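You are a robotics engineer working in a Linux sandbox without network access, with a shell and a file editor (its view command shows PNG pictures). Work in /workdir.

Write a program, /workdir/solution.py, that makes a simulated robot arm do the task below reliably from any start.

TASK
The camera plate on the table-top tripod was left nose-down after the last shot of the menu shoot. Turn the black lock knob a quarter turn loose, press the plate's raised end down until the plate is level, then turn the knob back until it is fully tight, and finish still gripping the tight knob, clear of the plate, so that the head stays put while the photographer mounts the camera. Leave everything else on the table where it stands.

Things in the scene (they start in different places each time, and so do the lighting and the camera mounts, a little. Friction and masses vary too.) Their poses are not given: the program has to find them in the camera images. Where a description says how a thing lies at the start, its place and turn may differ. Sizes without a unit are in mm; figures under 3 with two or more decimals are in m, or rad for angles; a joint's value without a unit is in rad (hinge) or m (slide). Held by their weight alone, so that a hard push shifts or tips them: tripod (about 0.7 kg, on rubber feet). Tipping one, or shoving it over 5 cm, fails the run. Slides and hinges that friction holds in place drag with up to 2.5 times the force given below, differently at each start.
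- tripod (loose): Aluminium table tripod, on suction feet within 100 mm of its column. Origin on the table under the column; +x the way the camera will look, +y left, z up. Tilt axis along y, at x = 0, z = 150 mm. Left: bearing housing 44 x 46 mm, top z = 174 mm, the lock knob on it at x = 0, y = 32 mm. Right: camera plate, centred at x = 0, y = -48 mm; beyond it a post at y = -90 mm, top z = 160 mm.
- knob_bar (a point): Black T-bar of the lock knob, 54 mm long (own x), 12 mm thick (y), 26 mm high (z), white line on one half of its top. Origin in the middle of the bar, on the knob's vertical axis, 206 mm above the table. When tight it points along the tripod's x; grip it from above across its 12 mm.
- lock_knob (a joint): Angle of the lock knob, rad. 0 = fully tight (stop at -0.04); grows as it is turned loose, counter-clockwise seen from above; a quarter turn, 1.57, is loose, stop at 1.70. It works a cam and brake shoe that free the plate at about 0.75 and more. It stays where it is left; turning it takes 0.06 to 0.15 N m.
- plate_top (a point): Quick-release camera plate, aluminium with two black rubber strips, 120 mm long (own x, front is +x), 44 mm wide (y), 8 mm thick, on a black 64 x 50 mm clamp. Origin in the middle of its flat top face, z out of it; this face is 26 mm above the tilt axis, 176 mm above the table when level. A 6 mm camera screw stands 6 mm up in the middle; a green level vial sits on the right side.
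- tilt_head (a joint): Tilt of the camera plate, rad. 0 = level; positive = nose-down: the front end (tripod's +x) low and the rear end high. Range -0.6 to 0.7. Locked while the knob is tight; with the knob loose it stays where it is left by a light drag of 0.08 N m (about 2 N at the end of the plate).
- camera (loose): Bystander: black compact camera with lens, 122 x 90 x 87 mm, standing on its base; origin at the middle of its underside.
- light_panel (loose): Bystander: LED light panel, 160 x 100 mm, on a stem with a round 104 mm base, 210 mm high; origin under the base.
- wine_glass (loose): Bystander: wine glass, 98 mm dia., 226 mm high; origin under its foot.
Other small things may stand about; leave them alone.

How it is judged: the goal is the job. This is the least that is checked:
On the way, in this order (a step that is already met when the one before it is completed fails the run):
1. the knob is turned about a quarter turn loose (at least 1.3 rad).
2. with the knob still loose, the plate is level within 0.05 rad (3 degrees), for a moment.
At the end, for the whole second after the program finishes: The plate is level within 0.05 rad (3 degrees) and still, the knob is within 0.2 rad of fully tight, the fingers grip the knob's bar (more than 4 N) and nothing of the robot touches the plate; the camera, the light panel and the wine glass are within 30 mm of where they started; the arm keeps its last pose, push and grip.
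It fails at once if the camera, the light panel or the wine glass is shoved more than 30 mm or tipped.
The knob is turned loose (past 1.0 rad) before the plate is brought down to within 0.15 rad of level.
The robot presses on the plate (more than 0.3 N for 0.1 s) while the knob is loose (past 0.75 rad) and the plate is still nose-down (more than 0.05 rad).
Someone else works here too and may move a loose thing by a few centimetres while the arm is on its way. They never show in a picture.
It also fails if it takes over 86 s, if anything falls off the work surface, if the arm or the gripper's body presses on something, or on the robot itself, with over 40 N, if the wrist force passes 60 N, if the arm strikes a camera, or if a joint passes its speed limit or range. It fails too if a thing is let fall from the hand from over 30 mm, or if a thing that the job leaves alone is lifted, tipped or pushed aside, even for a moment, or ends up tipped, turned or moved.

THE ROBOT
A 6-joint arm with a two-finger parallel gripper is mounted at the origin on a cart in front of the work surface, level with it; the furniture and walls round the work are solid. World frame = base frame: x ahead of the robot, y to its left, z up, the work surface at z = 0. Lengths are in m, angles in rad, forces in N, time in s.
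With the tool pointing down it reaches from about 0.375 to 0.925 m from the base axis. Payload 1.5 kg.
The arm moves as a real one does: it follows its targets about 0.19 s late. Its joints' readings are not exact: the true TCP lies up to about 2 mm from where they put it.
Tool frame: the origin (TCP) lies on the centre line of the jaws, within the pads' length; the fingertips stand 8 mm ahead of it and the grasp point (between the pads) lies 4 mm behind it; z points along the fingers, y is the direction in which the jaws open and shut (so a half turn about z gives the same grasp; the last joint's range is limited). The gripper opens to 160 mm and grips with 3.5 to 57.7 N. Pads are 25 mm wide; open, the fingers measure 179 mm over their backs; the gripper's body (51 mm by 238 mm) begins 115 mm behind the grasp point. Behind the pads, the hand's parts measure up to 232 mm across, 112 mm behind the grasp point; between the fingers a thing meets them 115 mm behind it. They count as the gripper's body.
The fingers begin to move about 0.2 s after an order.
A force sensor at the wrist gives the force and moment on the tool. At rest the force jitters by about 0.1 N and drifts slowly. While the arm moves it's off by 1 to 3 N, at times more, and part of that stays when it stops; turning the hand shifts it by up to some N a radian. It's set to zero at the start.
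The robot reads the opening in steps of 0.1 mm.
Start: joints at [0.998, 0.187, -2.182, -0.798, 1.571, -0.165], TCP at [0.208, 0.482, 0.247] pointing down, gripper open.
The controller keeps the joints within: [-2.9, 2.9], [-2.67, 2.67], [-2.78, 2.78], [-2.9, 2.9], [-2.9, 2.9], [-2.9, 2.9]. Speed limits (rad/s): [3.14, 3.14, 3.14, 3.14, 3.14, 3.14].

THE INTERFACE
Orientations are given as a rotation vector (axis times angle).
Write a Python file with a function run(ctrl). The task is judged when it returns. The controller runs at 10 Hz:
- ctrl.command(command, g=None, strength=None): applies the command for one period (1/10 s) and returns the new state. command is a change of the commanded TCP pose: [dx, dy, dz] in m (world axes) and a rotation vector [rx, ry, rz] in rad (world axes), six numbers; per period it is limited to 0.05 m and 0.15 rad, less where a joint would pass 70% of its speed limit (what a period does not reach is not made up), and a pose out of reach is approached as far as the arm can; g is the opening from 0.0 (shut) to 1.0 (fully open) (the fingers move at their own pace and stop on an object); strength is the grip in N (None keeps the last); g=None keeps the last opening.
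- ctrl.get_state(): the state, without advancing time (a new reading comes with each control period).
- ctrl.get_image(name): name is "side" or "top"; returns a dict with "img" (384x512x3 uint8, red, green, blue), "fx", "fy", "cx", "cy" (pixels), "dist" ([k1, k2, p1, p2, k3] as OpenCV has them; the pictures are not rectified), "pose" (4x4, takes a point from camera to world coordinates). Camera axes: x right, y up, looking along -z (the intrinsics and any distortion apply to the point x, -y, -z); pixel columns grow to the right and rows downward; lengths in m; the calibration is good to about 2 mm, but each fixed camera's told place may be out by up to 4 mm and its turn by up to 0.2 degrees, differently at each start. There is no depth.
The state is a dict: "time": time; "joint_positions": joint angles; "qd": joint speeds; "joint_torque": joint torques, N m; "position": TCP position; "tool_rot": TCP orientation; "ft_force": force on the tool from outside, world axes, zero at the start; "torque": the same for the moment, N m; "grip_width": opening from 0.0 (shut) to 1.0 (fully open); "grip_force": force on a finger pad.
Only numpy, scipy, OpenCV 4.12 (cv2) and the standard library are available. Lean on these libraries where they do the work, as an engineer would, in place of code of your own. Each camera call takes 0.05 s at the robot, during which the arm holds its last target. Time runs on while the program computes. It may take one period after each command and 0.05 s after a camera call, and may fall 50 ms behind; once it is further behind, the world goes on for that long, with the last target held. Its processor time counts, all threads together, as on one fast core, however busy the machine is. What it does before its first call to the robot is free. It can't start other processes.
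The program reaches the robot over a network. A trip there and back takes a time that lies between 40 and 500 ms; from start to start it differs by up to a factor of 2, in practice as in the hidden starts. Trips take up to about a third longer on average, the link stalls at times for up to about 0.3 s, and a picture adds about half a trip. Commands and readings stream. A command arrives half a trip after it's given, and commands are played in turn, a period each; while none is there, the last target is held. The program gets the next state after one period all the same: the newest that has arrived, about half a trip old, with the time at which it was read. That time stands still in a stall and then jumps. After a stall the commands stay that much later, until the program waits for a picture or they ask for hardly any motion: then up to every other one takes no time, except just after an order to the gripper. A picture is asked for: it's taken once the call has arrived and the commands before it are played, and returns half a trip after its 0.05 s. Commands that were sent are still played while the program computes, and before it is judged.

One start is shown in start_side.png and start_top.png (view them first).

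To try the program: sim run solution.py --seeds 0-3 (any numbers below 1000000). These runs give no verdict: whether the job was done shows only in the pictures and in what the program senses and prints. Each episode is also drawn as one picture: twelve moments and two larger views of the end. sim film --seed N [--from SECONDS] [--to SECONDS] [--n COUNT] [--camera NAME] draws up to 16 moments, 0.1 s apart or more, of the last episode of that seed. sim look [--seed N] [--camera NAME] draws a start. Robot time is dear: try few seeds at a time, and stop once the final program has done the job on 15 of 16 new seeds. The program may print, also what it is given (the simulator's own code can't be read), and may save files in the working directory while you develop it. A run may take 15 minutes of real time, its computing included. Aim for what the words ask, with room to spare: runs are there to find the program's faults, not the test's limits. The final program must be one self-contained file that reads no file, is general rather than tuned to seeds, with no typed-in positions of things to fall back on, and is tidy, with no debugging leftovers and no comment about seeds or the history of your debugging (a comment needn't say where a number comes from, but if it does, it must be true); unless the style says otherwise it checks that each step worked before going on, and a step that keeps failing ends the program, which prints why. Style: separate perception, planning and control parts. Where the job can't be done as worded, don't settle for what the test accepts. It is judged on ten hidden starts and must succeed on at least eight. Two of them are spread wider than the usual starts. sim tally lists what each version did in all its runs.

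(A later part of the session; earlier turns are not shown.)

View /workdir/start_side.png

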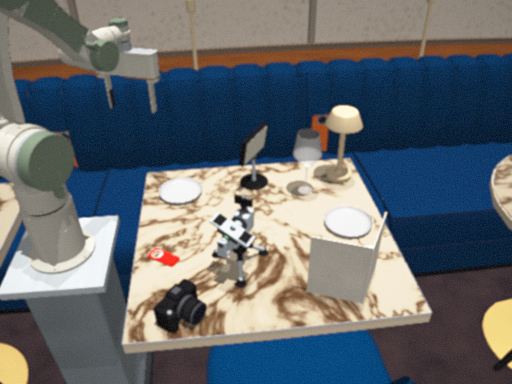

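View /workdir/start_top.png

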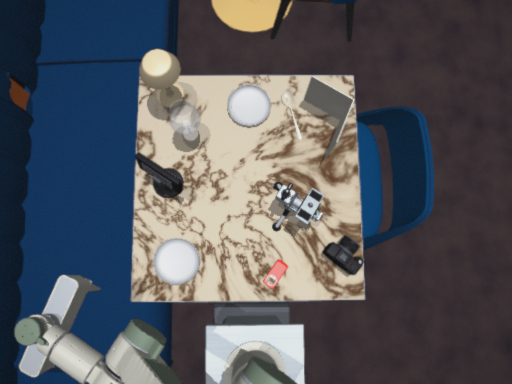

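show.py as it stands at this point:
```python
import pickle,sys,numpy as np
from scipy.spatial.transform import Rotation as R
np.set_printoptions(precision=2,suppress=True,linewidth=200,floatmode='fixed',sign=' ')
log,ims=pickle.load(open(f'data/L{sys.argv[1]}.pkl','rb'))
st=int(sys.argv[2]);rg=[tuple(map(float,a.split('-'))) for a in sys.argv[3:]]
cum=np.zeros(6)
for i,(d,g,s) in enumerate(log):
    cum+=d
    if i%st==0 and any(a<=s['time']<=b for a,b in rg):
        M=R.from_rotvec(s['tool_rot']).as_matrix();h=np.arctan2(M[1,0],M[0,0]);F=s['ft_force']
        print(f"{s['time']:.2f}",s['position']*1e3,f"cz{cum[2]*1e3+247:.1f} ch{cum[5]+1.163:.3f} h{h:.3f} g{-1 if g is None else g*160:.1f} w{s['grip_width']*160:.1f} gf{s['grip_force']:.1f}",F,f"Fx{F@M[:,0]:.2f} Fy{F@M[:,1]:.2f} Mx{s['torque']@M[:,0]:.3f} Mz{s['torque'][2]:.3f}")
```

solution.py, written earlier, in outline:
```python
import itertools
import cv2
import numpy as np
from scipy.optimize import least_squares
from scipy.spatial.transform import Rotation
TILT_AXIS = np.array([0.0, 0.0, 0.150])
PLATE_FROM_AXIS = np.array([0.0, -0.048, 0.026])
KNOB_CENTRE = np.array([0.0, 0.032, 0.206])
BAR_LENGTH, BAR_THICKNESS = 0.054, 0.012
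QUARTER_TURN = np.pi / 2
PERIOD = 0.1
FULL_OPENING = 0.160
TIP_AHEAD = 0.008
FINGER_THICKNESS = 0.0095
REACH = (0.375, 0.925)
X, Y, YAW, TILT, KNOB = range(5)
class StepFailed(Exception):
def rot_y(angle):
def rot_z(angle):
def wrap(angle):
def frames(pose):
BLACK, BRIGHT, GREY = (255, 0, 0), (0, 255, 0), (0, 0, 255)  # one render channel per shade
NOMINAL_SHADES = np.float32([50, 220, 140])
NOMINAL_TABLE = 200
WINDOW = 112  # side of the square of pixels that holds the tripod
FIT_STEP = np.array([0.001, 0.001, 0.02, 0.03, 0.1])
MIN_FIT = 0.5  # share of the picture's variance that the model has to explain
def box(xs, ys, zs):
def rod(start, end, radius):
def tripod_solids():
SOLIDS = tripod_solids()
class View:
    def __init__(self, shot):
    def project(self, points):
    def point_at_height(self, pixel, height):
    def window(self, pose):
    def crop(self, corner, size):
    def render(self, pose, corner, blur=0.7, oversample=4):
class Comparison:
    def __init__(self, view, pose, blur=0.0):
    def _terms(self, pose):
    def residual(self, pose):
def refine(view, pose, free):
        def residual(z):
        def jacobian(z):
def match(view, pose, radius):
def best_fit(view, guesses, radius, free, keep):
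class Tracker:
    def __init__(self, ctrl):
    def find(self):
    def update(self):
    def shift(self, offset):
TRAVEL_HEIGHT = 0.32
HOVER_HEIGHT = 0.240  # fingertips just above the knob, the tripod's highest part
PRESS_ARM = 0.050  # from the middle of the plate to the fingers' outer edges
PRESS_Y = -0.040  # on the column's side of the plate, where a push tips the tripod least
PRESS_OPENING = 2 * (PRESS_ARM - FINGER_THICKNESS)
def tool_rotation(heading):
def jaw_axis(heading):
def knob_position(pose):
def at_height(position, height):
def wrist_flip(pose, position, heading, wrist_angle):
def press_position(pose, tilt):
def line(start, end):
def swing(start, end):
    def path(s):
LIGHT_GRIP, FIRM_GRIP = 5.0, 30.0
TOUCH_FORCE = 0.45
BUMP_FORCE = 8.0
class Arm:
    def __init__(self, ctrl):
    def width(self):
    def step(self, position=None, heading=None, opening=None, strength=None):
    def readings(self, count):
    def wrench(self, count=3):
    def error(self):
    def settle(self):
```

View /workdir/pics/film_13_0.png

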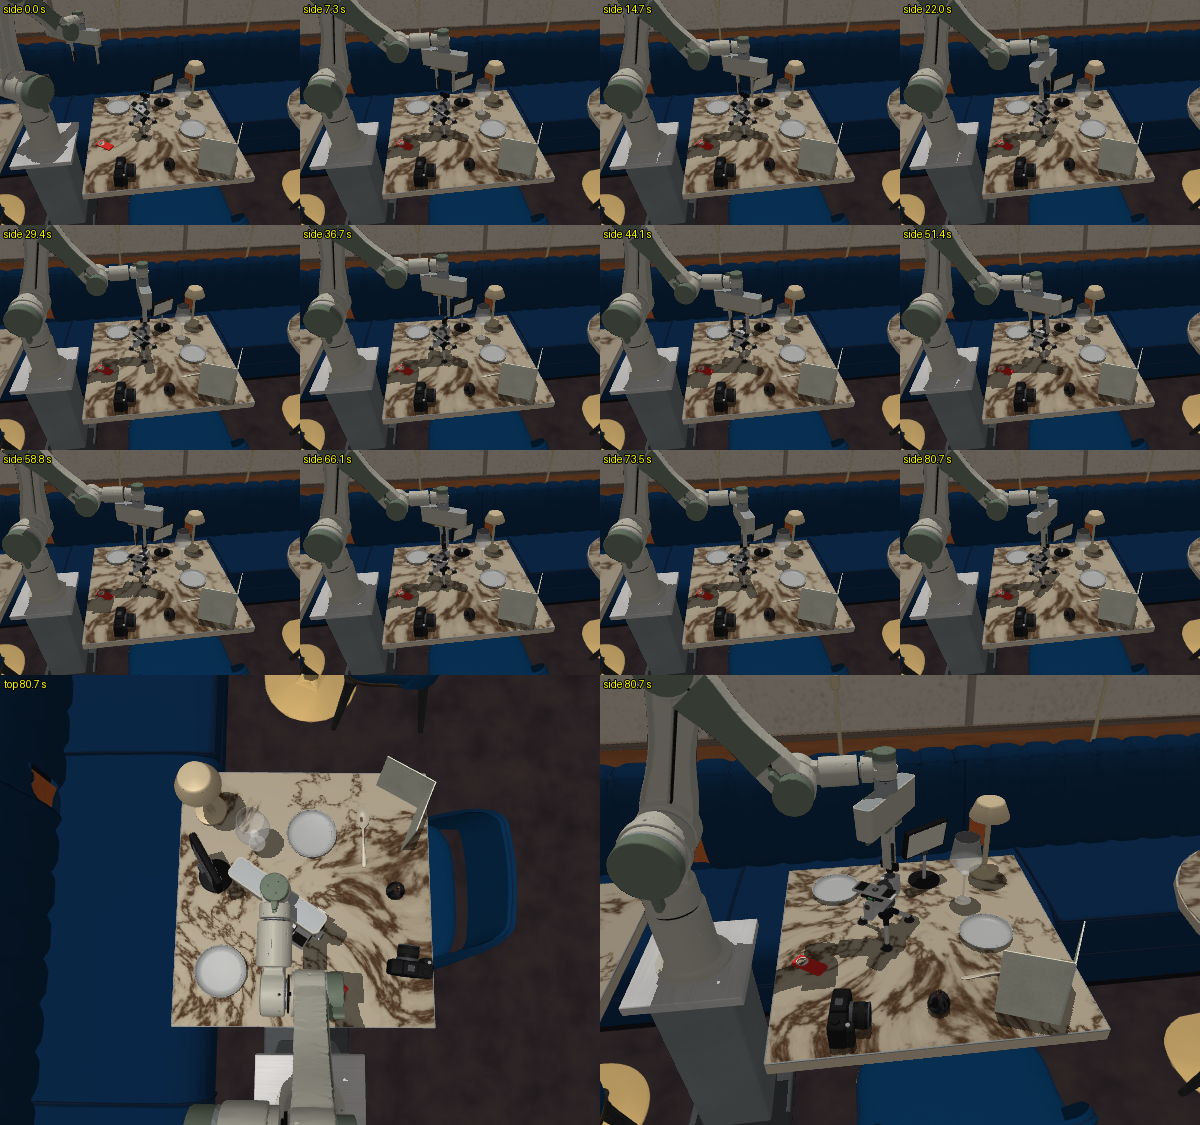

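```bash
cd /workdir; cat > dev4.py <<'E'
import pickle,sys
from solution import *
np.set_printoptions(precision=4, suppress=True)
log,ims=pickle.load(open('data/L0.pkl','rb'))
P=[[0.5329,0.0533,-0.5347,0.4619,0],[0.5325,0.053,-0.5228,0.4584,0],[0.5325,0.053,-0.5228,0.4584,1.57],[0.5325,0.053,-0.5228,0,1.57],[0.5325,0.053,-0.5228,0,0]]
a=[];b=[];d=[]
for (n,i,s),p in zip(ims[1:],P):
    v=View(s);p,f=refine(v,np.array(p),[0,1,2,3]);p,f=refine(v,p,[0,1,2,3]);print(p,f)
    c=v.window(np.array(P[0]));im=s['img'][int(c[1]):int(c[1])+112,int(c[0]):int(c[0])+112]
    a.append(im[5:105,20:95]);cv=v.render(p,c);b.append(np.dstack([cv@NOMINAL_SHADES+(1-cv.sum(2))*100]*3)[5:105,20:95])
cv2.imwrite('pics/z.png',cv2.resize(np.vstack([np.hstack(a),np.hstack(b)]).astype('f4'),None,fx=5,fy=5,interpolation=cv2.INTER_CUBIC).clip(0,255).astype('u1')[...,::-1])
E
python3 dev4.py; python3 show.py 0 2 46-58; sim film --seed 0 --from 41 --to 59 --n 4 --camera side
```

View /workdir/pics/z.png

```text
[ 0.5306  0.0544 -0.523   0.4642  0.    ] 0.8427129
[ 0.5304  0.0539 -0.5168  0.4585  0.    ] 0.81069255
[ 0.5302  0.0536 -0.5152  0.4585  1.57  ] 0.8119165
[ 0.5299  0.0543 -0.5158 -0.0381  1.57  ] 0.8021147
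[ 0.5291  0.0541 -0.5827 -0.0543  0.    ] 0.7070862
46.19 [ 512.24   15.94  191.45] cz192.2 ch1.052 h1.053 g-1.0 w81.1 gf2.8 [-4.70  1.05  6.18] Fx-1.33 Fy-4.61 Mx1.501 Mz0.067
46.39 [ 512.24   15.94  191.45] cz192.2 ch1.052 h1.053 g-1.0 w81.1 gf2.8 [-4.76  1.13  6.24] Fx-1.29 Fy-4.69 Mx1.500 Mz0.064
46.59 [ 512.24   15.94  191.45] cz191.7 ch1.052 h1.053 g-1.0 w81.1 gf2.8 [-4.73  1.23  6.17] Fx-1.18 Fy-4.72 Mx1.498 Mz0.063
46.79 [ 512.29   15.92  191.41] cz191.7 ch1.052 h1.053 g-1.0 w81.1 gf2.9 [-4.82  1.28  6.62] Fx-1.18 Fy-4.81 Mx1.543 Mz0.078
46.98 [ 512.09   16.03  190.88] cz191.7 ch1.052 h1.053 g-1.0 w81.1 gf2.9 [-4.86  1.50  6.43] Fx-1.01 Fy-4.97 Mx1.590 Mz0.065
47.18 [ 512.10   16.02  190.85] cz191.7 ch1.052 h1.053 g-1.0 w81.1 gf2.9 [-5.00  1.57  6.46] Fx-1.01 Fy-5.12 Mx1.604 Mz0.068
47.38 [ 512.10   16.03  190.84] cz191.2 ch1.052 h1.053 g-1.0 w81.1 gf2.9 [-5.02  1.47  6.38] Fx-1.12 Fy-5.09 Mx1.608 Mz0.067
47.59 [ 512.13   16.01  190.78] cz191.2 ch1.052 h1.053 g-1.0 w81.1 gf3.0 [-5.09  1.30  6.72] Fx-1.30 Fy-5.06 Mx1.635 Mz0.073
47.79 [ 512.51   15.66  190.42] cz191.2 ch1.052 h1.052 g-1.0 w81.0 gf0.0 [ 0.09  0.48 -0.20] Fx0.46 Fy-0.16 Mx0.030 Mz0.002
47.99 [ 512.65   15.43  190.46] cz191.2 ch1.052 h1.052 g-1.0 w81.0 gf0.0 [ 0.56  0.04 -0.03] Fx0.31 Fy0.47 Mx-0.015 Mz-0.007
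48.19 [ 512.65   15.49  190.48] cz190.7 ch1.052 h1.052 g-1.0 w81.0 gf0.0 [ 0.32  0.10 -0.16] Fx0.24 Fy0.23 Mx0.006 Mz-0.003
48.39 [ 512.79   15.42  190.57] cz190.7 ch1.052 h1.052 g-1.0 w81.0 gf0.0 [ 0.28  0.14 -0.02] Fx0.26 Fy0.18 Mx-0.002 Mz-0.005
48.59 [ 512.98   15.41  190.39] cz190.7 ch1.052 h1.052 g-1.0 w81.0 gf0.0 [ 0.29 -0.14  0.15] Fx0.03 Fy0.32 Mx0.002 Mz-0.003
48.78 [ 513.02   15.40  190.35] cz190.7 ch1.052 h1.052 g-1.0 w81.0 gf0.0 [ 0.24  0.10  0.08] Fx0.21 Fy0.16 Mx0.008 Mz-0.002
48.98 [ 513.02   15.39  190.33] cz190.2 ch1.052 h1.052 g-1.0 w81.0 gf0.0 [ 0.37  0.04  0.04] Fx0.22 Fy0.30 Mx0.021 Mz0.003
49.19 [ 513.11   15.39  190.31] cz190.2 ch1.052 h1.052 g-1.0 w81.0 gf0.1 [-0.08  0.27  0.40] Fx0.20 Fy-0.21 Mx0.072 Mz-0.003
49.38 [ 513.17   15.34  190.13] cz190.2 ch1.052 h1.052 g-1.0 w81.0 gf1.8 [-1.61  0.43  4.13] Fx-0.36 Fy-1.60 Mx0.666 Mz0.029
49.58 [ 513.12   15.35  190.03] cz190.2 ch1.052 h1.052 g-1.0 w81.0 gf2.2 [-1.97  0.63  4.73] Fx-0.36 Fy-2.01 Mx0.779 Mz0.030
49.79 [ 513.03   15.38  189.86] cz189.7 ch1.052 h1.052 g-1.0 w81.0 gf2.2 [-1.81  1.03  4.72] Fx0.06 Fy-2.07 Mx0.785 Mz0.015
49.98 [ 512.97   15.40  189.72] cz189.7 ch1.052 h1.052 g-1.0 w81.0 gf2.3 [-2.04  1.15  5.06] Fx0.06 Fy-2.34 Mx0.872 Mz0.009
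50.19 [ 512.68   15.57  189.09] cz189.7 ch1.052 h1.052 g-1.0 w81.0 gf2.5 [-2.46  1.44  5.27] Fx0.11 Fy-2.84 Mx1.051 Mz0.010
50.39 [ 512.65   15.58  189.03] cz189.7 ch1.052 h1.052 g-1.0 w81.0 gf2.5 [-2.49  1.56  5.28] Fx0.19 Fy-2.93 Mx1.085 Mz0.010
50.59 [ 512.65   15.59  189.03] cz189.2 ch1.052 h1.052 g-1.0 w81.0 gf2.5 [-2.60  1.50  5.37] Fx0.09 Fy-2.99 Mx1.089 Mz0.008
50.73 [ 512.65   15.59  189.02] cz189.2 ch1.052 h1.052 g-1.0 w81.0 gf2.5 [-2.78  1.58  5.53] Fx0.07 Fy-3.19 Mx1.119 Mz0.007
50.99 [ 512.36   15.76  188.36] cz189.2 ch1.052 h1.052 g-1.0 w81.1 gf2.8 [-3.39  2.09  5.94] Fx0.22 Fy-3.98 Mx1.361 Mz0.012
51.19 [ 512.35   15.75  188.31] cz189.2 ch1.052 h1.052 g-1.0 w81.1 gf2.8 [-3.65  1.99  5.94] Fx0.00 Fy-4.16 Mx1.371 Mz0.014
51.39 [ 512.36   15.75  188.31] cz188.7 ch1.052 h1.052 g-1.0 w81.1 gf2.8 [-3.64  1.98  5.95] Fx0.00 Fy-4.14 Mx1.378 Mz0.013
51.58 [ 512.36   15.75  188.31] cz188.7 ch1.052 h1.052 g-1.0 w81.1 gf2.8 [-3.69  1.92  6.01] Fx-0.07 Fy-4.16 Mx1.385 Mz0.013
51.78 [ 512.23   15.83  187.82] cz188.7 ch1.052 h1.052 g-1.0 w81.1 gf2.9 [-3.82  2.05  5.91] Fx-0.03 Fy-4.33 Mx1.456 Mz0.008
51.98 [ 512.22   15.83  187.72] cz188.7 ch1.052 h1.052 g-1.0 w81.1 gf2.9 [-4.04  1.89  5.99] Fx-0.28 Fy-4.44 Mx1.479 Mz0.008
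52.19 [ 512.22   15.83  187.71] cz188.2 ch1.052 h1.052 g-1.0 w81.1 gf2.9 [-4.03  1.73  5.98] Fx-0.41 Fy-4.36 Mx1.485 Mz0.012
52.39 [ 512.24   15.82  187.71] cz188.2 ch1.052 h1.052 g-1.0 w81.1 gf2.9 [-4.03  1.76  6.03] Fx-0.38 Fy-4.37 Mx1.492 Mz0.013
52.59 [ 512.12   15.88  187.22] cz188.2 ch1.052 h1.052 g-1.0 w81.1 gf2.9 [-4.09  1.91  5.97] Fx-0.28 Fy-4.50 Mx1.537 Mz0.009
52.79 [ 512.12   15.87  187.14] cz188.2 ch1.052 h1.052 g-1.0 w81.1 gf2.9 [-3.95  2.03  5.94] Fx-0.11 Fy-4.44 Mx1.540 Mz0.010
52.99 [ 512.13   15.87  187.14] cz187.7 ch1.052 h1.052 g-1.0 w81.1 gf2.9 [-4.12  2.06  5.97] Fx-0.17 Fy-4.60 Mx1.540 Mz0.013
53.19 [ 512.14   15.87  187.13] cz187.7 ch1.052 h1.052 g-1.0 w81.1 gf3.0 [-4.22  1.85  6.01] Fx-0.40 Fy-4.58 Mx1.559 Mz0.008
53.38 [ 512.06   15.89  186.69] cz187.7 ch1.052 h1.052 g-1.0 w81.1 gf3.0 [-4.40  2.18  5.89] Fx-0.21 Fy-4.91 Mx1.576 Mz0.003
53.59 [ 512.07   15.88  186.60] cz187.7 ch1.052 h1.052 g-1.0 w81.1 gf3.0 [-4.30  2.10  6.04] Fx-0.22 Fy-4.77 Mx1.573 Mz0.012
53.78 [ 512.07   15.88  186.59] cz187.2 ch1.052 h1.052 g-1.0 w81.1 gf3.0 [-4.23  2.07  5.89] Fx-0.22 Fy-4.70 Mx1.565 Mz0.006
53.99 [ 512.08   15.87  186.58] cz187.2 ch1.052 h1.052 g-1.0 w81.1 gf3.0 [-4.38  2.03  6.01] Fx-0.32 Fy-4.82 Mx1.581 Mz0.014
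54.19 [ 512.03   15.89  186.14] cz187.2 ch1.052 h1.052 g-1.0 w81.1 gf3.0 [-4.43  2.09  6.16] Fx-0.29 Fy-4.88 Mx1.566 Mz0.006
54.39 [ 512.06   15.88  186.08] cz187.2 ch1.052 h1.052 g-1.0 w81.1 gf3.0 [-4.36  2.18  6.26] Fx-0.18 Fy-4.87 Mx1.562 Mz0.004
54.59 [ 512.07   15.87  186.08] cz186.7 ch1.052 h1.052 g-1.0 w81.1 gf2.9 [-4.41  2.28  6.19] Fx-0.12 Fy-4.96 Mx1.561 Mz0.004
54.79 [ 512.08   15.87  186.07] cz186.7 ch1.052 h1.052 g-1.0 w81.1 gf3.0 [-4.27  2.06  6.19] Fx-0.24 Fy-4.73 Mx1.565 Mz0.003
54.99 [ 512.03   15.89  185.64] cz186.7 ch1.052 h1.052 g-1.0 w81.1 gf3.0 [-4.64  2.38  5.99] Fx-0.15 Fy-5.21 Mx1.565 Mz0.002
55.19 [ 512.05   15.88  185.57] cz186.7 ch1.052 h1.052 g-1.0 w81.1 gf2.9 [-4.41  2.31  6.07] Fx-0.09 Fy-4.98 Mx1.553 Mz0.004
55.38 [ 512.06   15.87  185.56] cz186.2 ch1.052 h1.052 g-1.0 w81.1 gf2.9 [-4.47  2.40  5.73] Fx-0.05 Fy-5.07 Mx1.552 Mz0.001
55.58 [ 512.07   15.87  185.57] cz186.2 ch1.052 h1.052 g-1.0 w81.1 gf2.9 [-4.50  2.37  5.97] Fx-0.09 Fy-5.08 Mx1.560 Mz0.005
55.78 [ 512.08   15.87  185.20] cz186.2 ch1.052 h1.052 g-1.0 w81.1 gf3.4 [-4.96  2.17  6.76] Fx-0.48 Fy-5.39 Mx1.642 Mz0.006
55.99 [ 512.23   15.79  185.26] cz186.2 ch1.052 h1.052 g-1.0 w81.1 gf3.4 [-4.82  2.11  7.05] Fx-0.46 Fy-5.23 Mx1.618 Mz0.010
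56.19 [ 512.24   15.79  185.26] cz185.7 ch1.052 h1.052 g-1.0 w81.1 gf3.5 [-4.87  1.99  6.83] Fx-0.58 Fy-5.21 Mx1.622 Mz0.014
56.39 [ 512.25   15.78  185.27] cz185.7 ch1.052 h1.052 g-1.0 w81.1 gf3.5 [-4.97  2.09  7.07] Fx-0.54 Fy-5.35 Mx1.648 Mz0.009
56.58 [ 512.66   15.56  185.35] cz185.7 ch1.052 h1.052 g-1.0 w81.1 gf4.9 [-5.81  1.66 10.04] Fx-1.29 Fy-5.85 Mx1.851 Mz0.021
56.78 [ 512.74   15.51  185.37] cz185.7 ch1.052 h1.052 g-1.0 w81.1 gf5.1 [-6.25  1.60 10.42] Fx-1.56 Fy-6.20 Mx1.895 Mz0.020
56.98 [ 512.74   15.51  185.37] cz189.7 ch1.052 h1.052 g-1.0 w81.1 gf5.1 [-6.20  1.51 10.30] Fx-1.62 Fy-6.11 Mx1.887 Mz0.014
57.19 [ 512.75   15.50  185.37] cz200.6 ch1.052 h1.052 g-1.0 w81.1 gf5.1 [-6.27  1.78 10.42] Fx-1.41 Fy-6.30 Mx1.888 Mz0.017
57.38 [ 511.74   15.47  185.73] cz215.5 ch1.052 h1.052 g-1.0 w81.0 gf0.1 [ 0.10  0.77 -0.32] Fx0.71 Fy-0.29 Mx0.068 Mz0.001
57.58 [ 512.34   14.76  194.71] cz230.4 ch1.052 h1.052 g-1.0 w81.0 gf0.0 [ 0.33 -0.09  0.05] Fx0.09 Fy0.34 Mx-0.013 Mz-0.000
57.78 [ 512.81   14.98  208.78] cz241.3 ch1.052 h1.052 g-1.0 w81.0 gf0.0 [-0.01  0.14 -0.07] Fx0.12 Fy-0.08 Mx0.001 Mz-0.003
57.99 [ 513.02   15.01  224.47] cz245.3 ch1.052 h1.052 g-1.0 w81.0 gf0.0 [ 0.17  0.78  0.35] Fx0.76 Fy-0.24 Mx0.019 Mz-0.003
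picture: /workdir/pics/part_0_0.png
```

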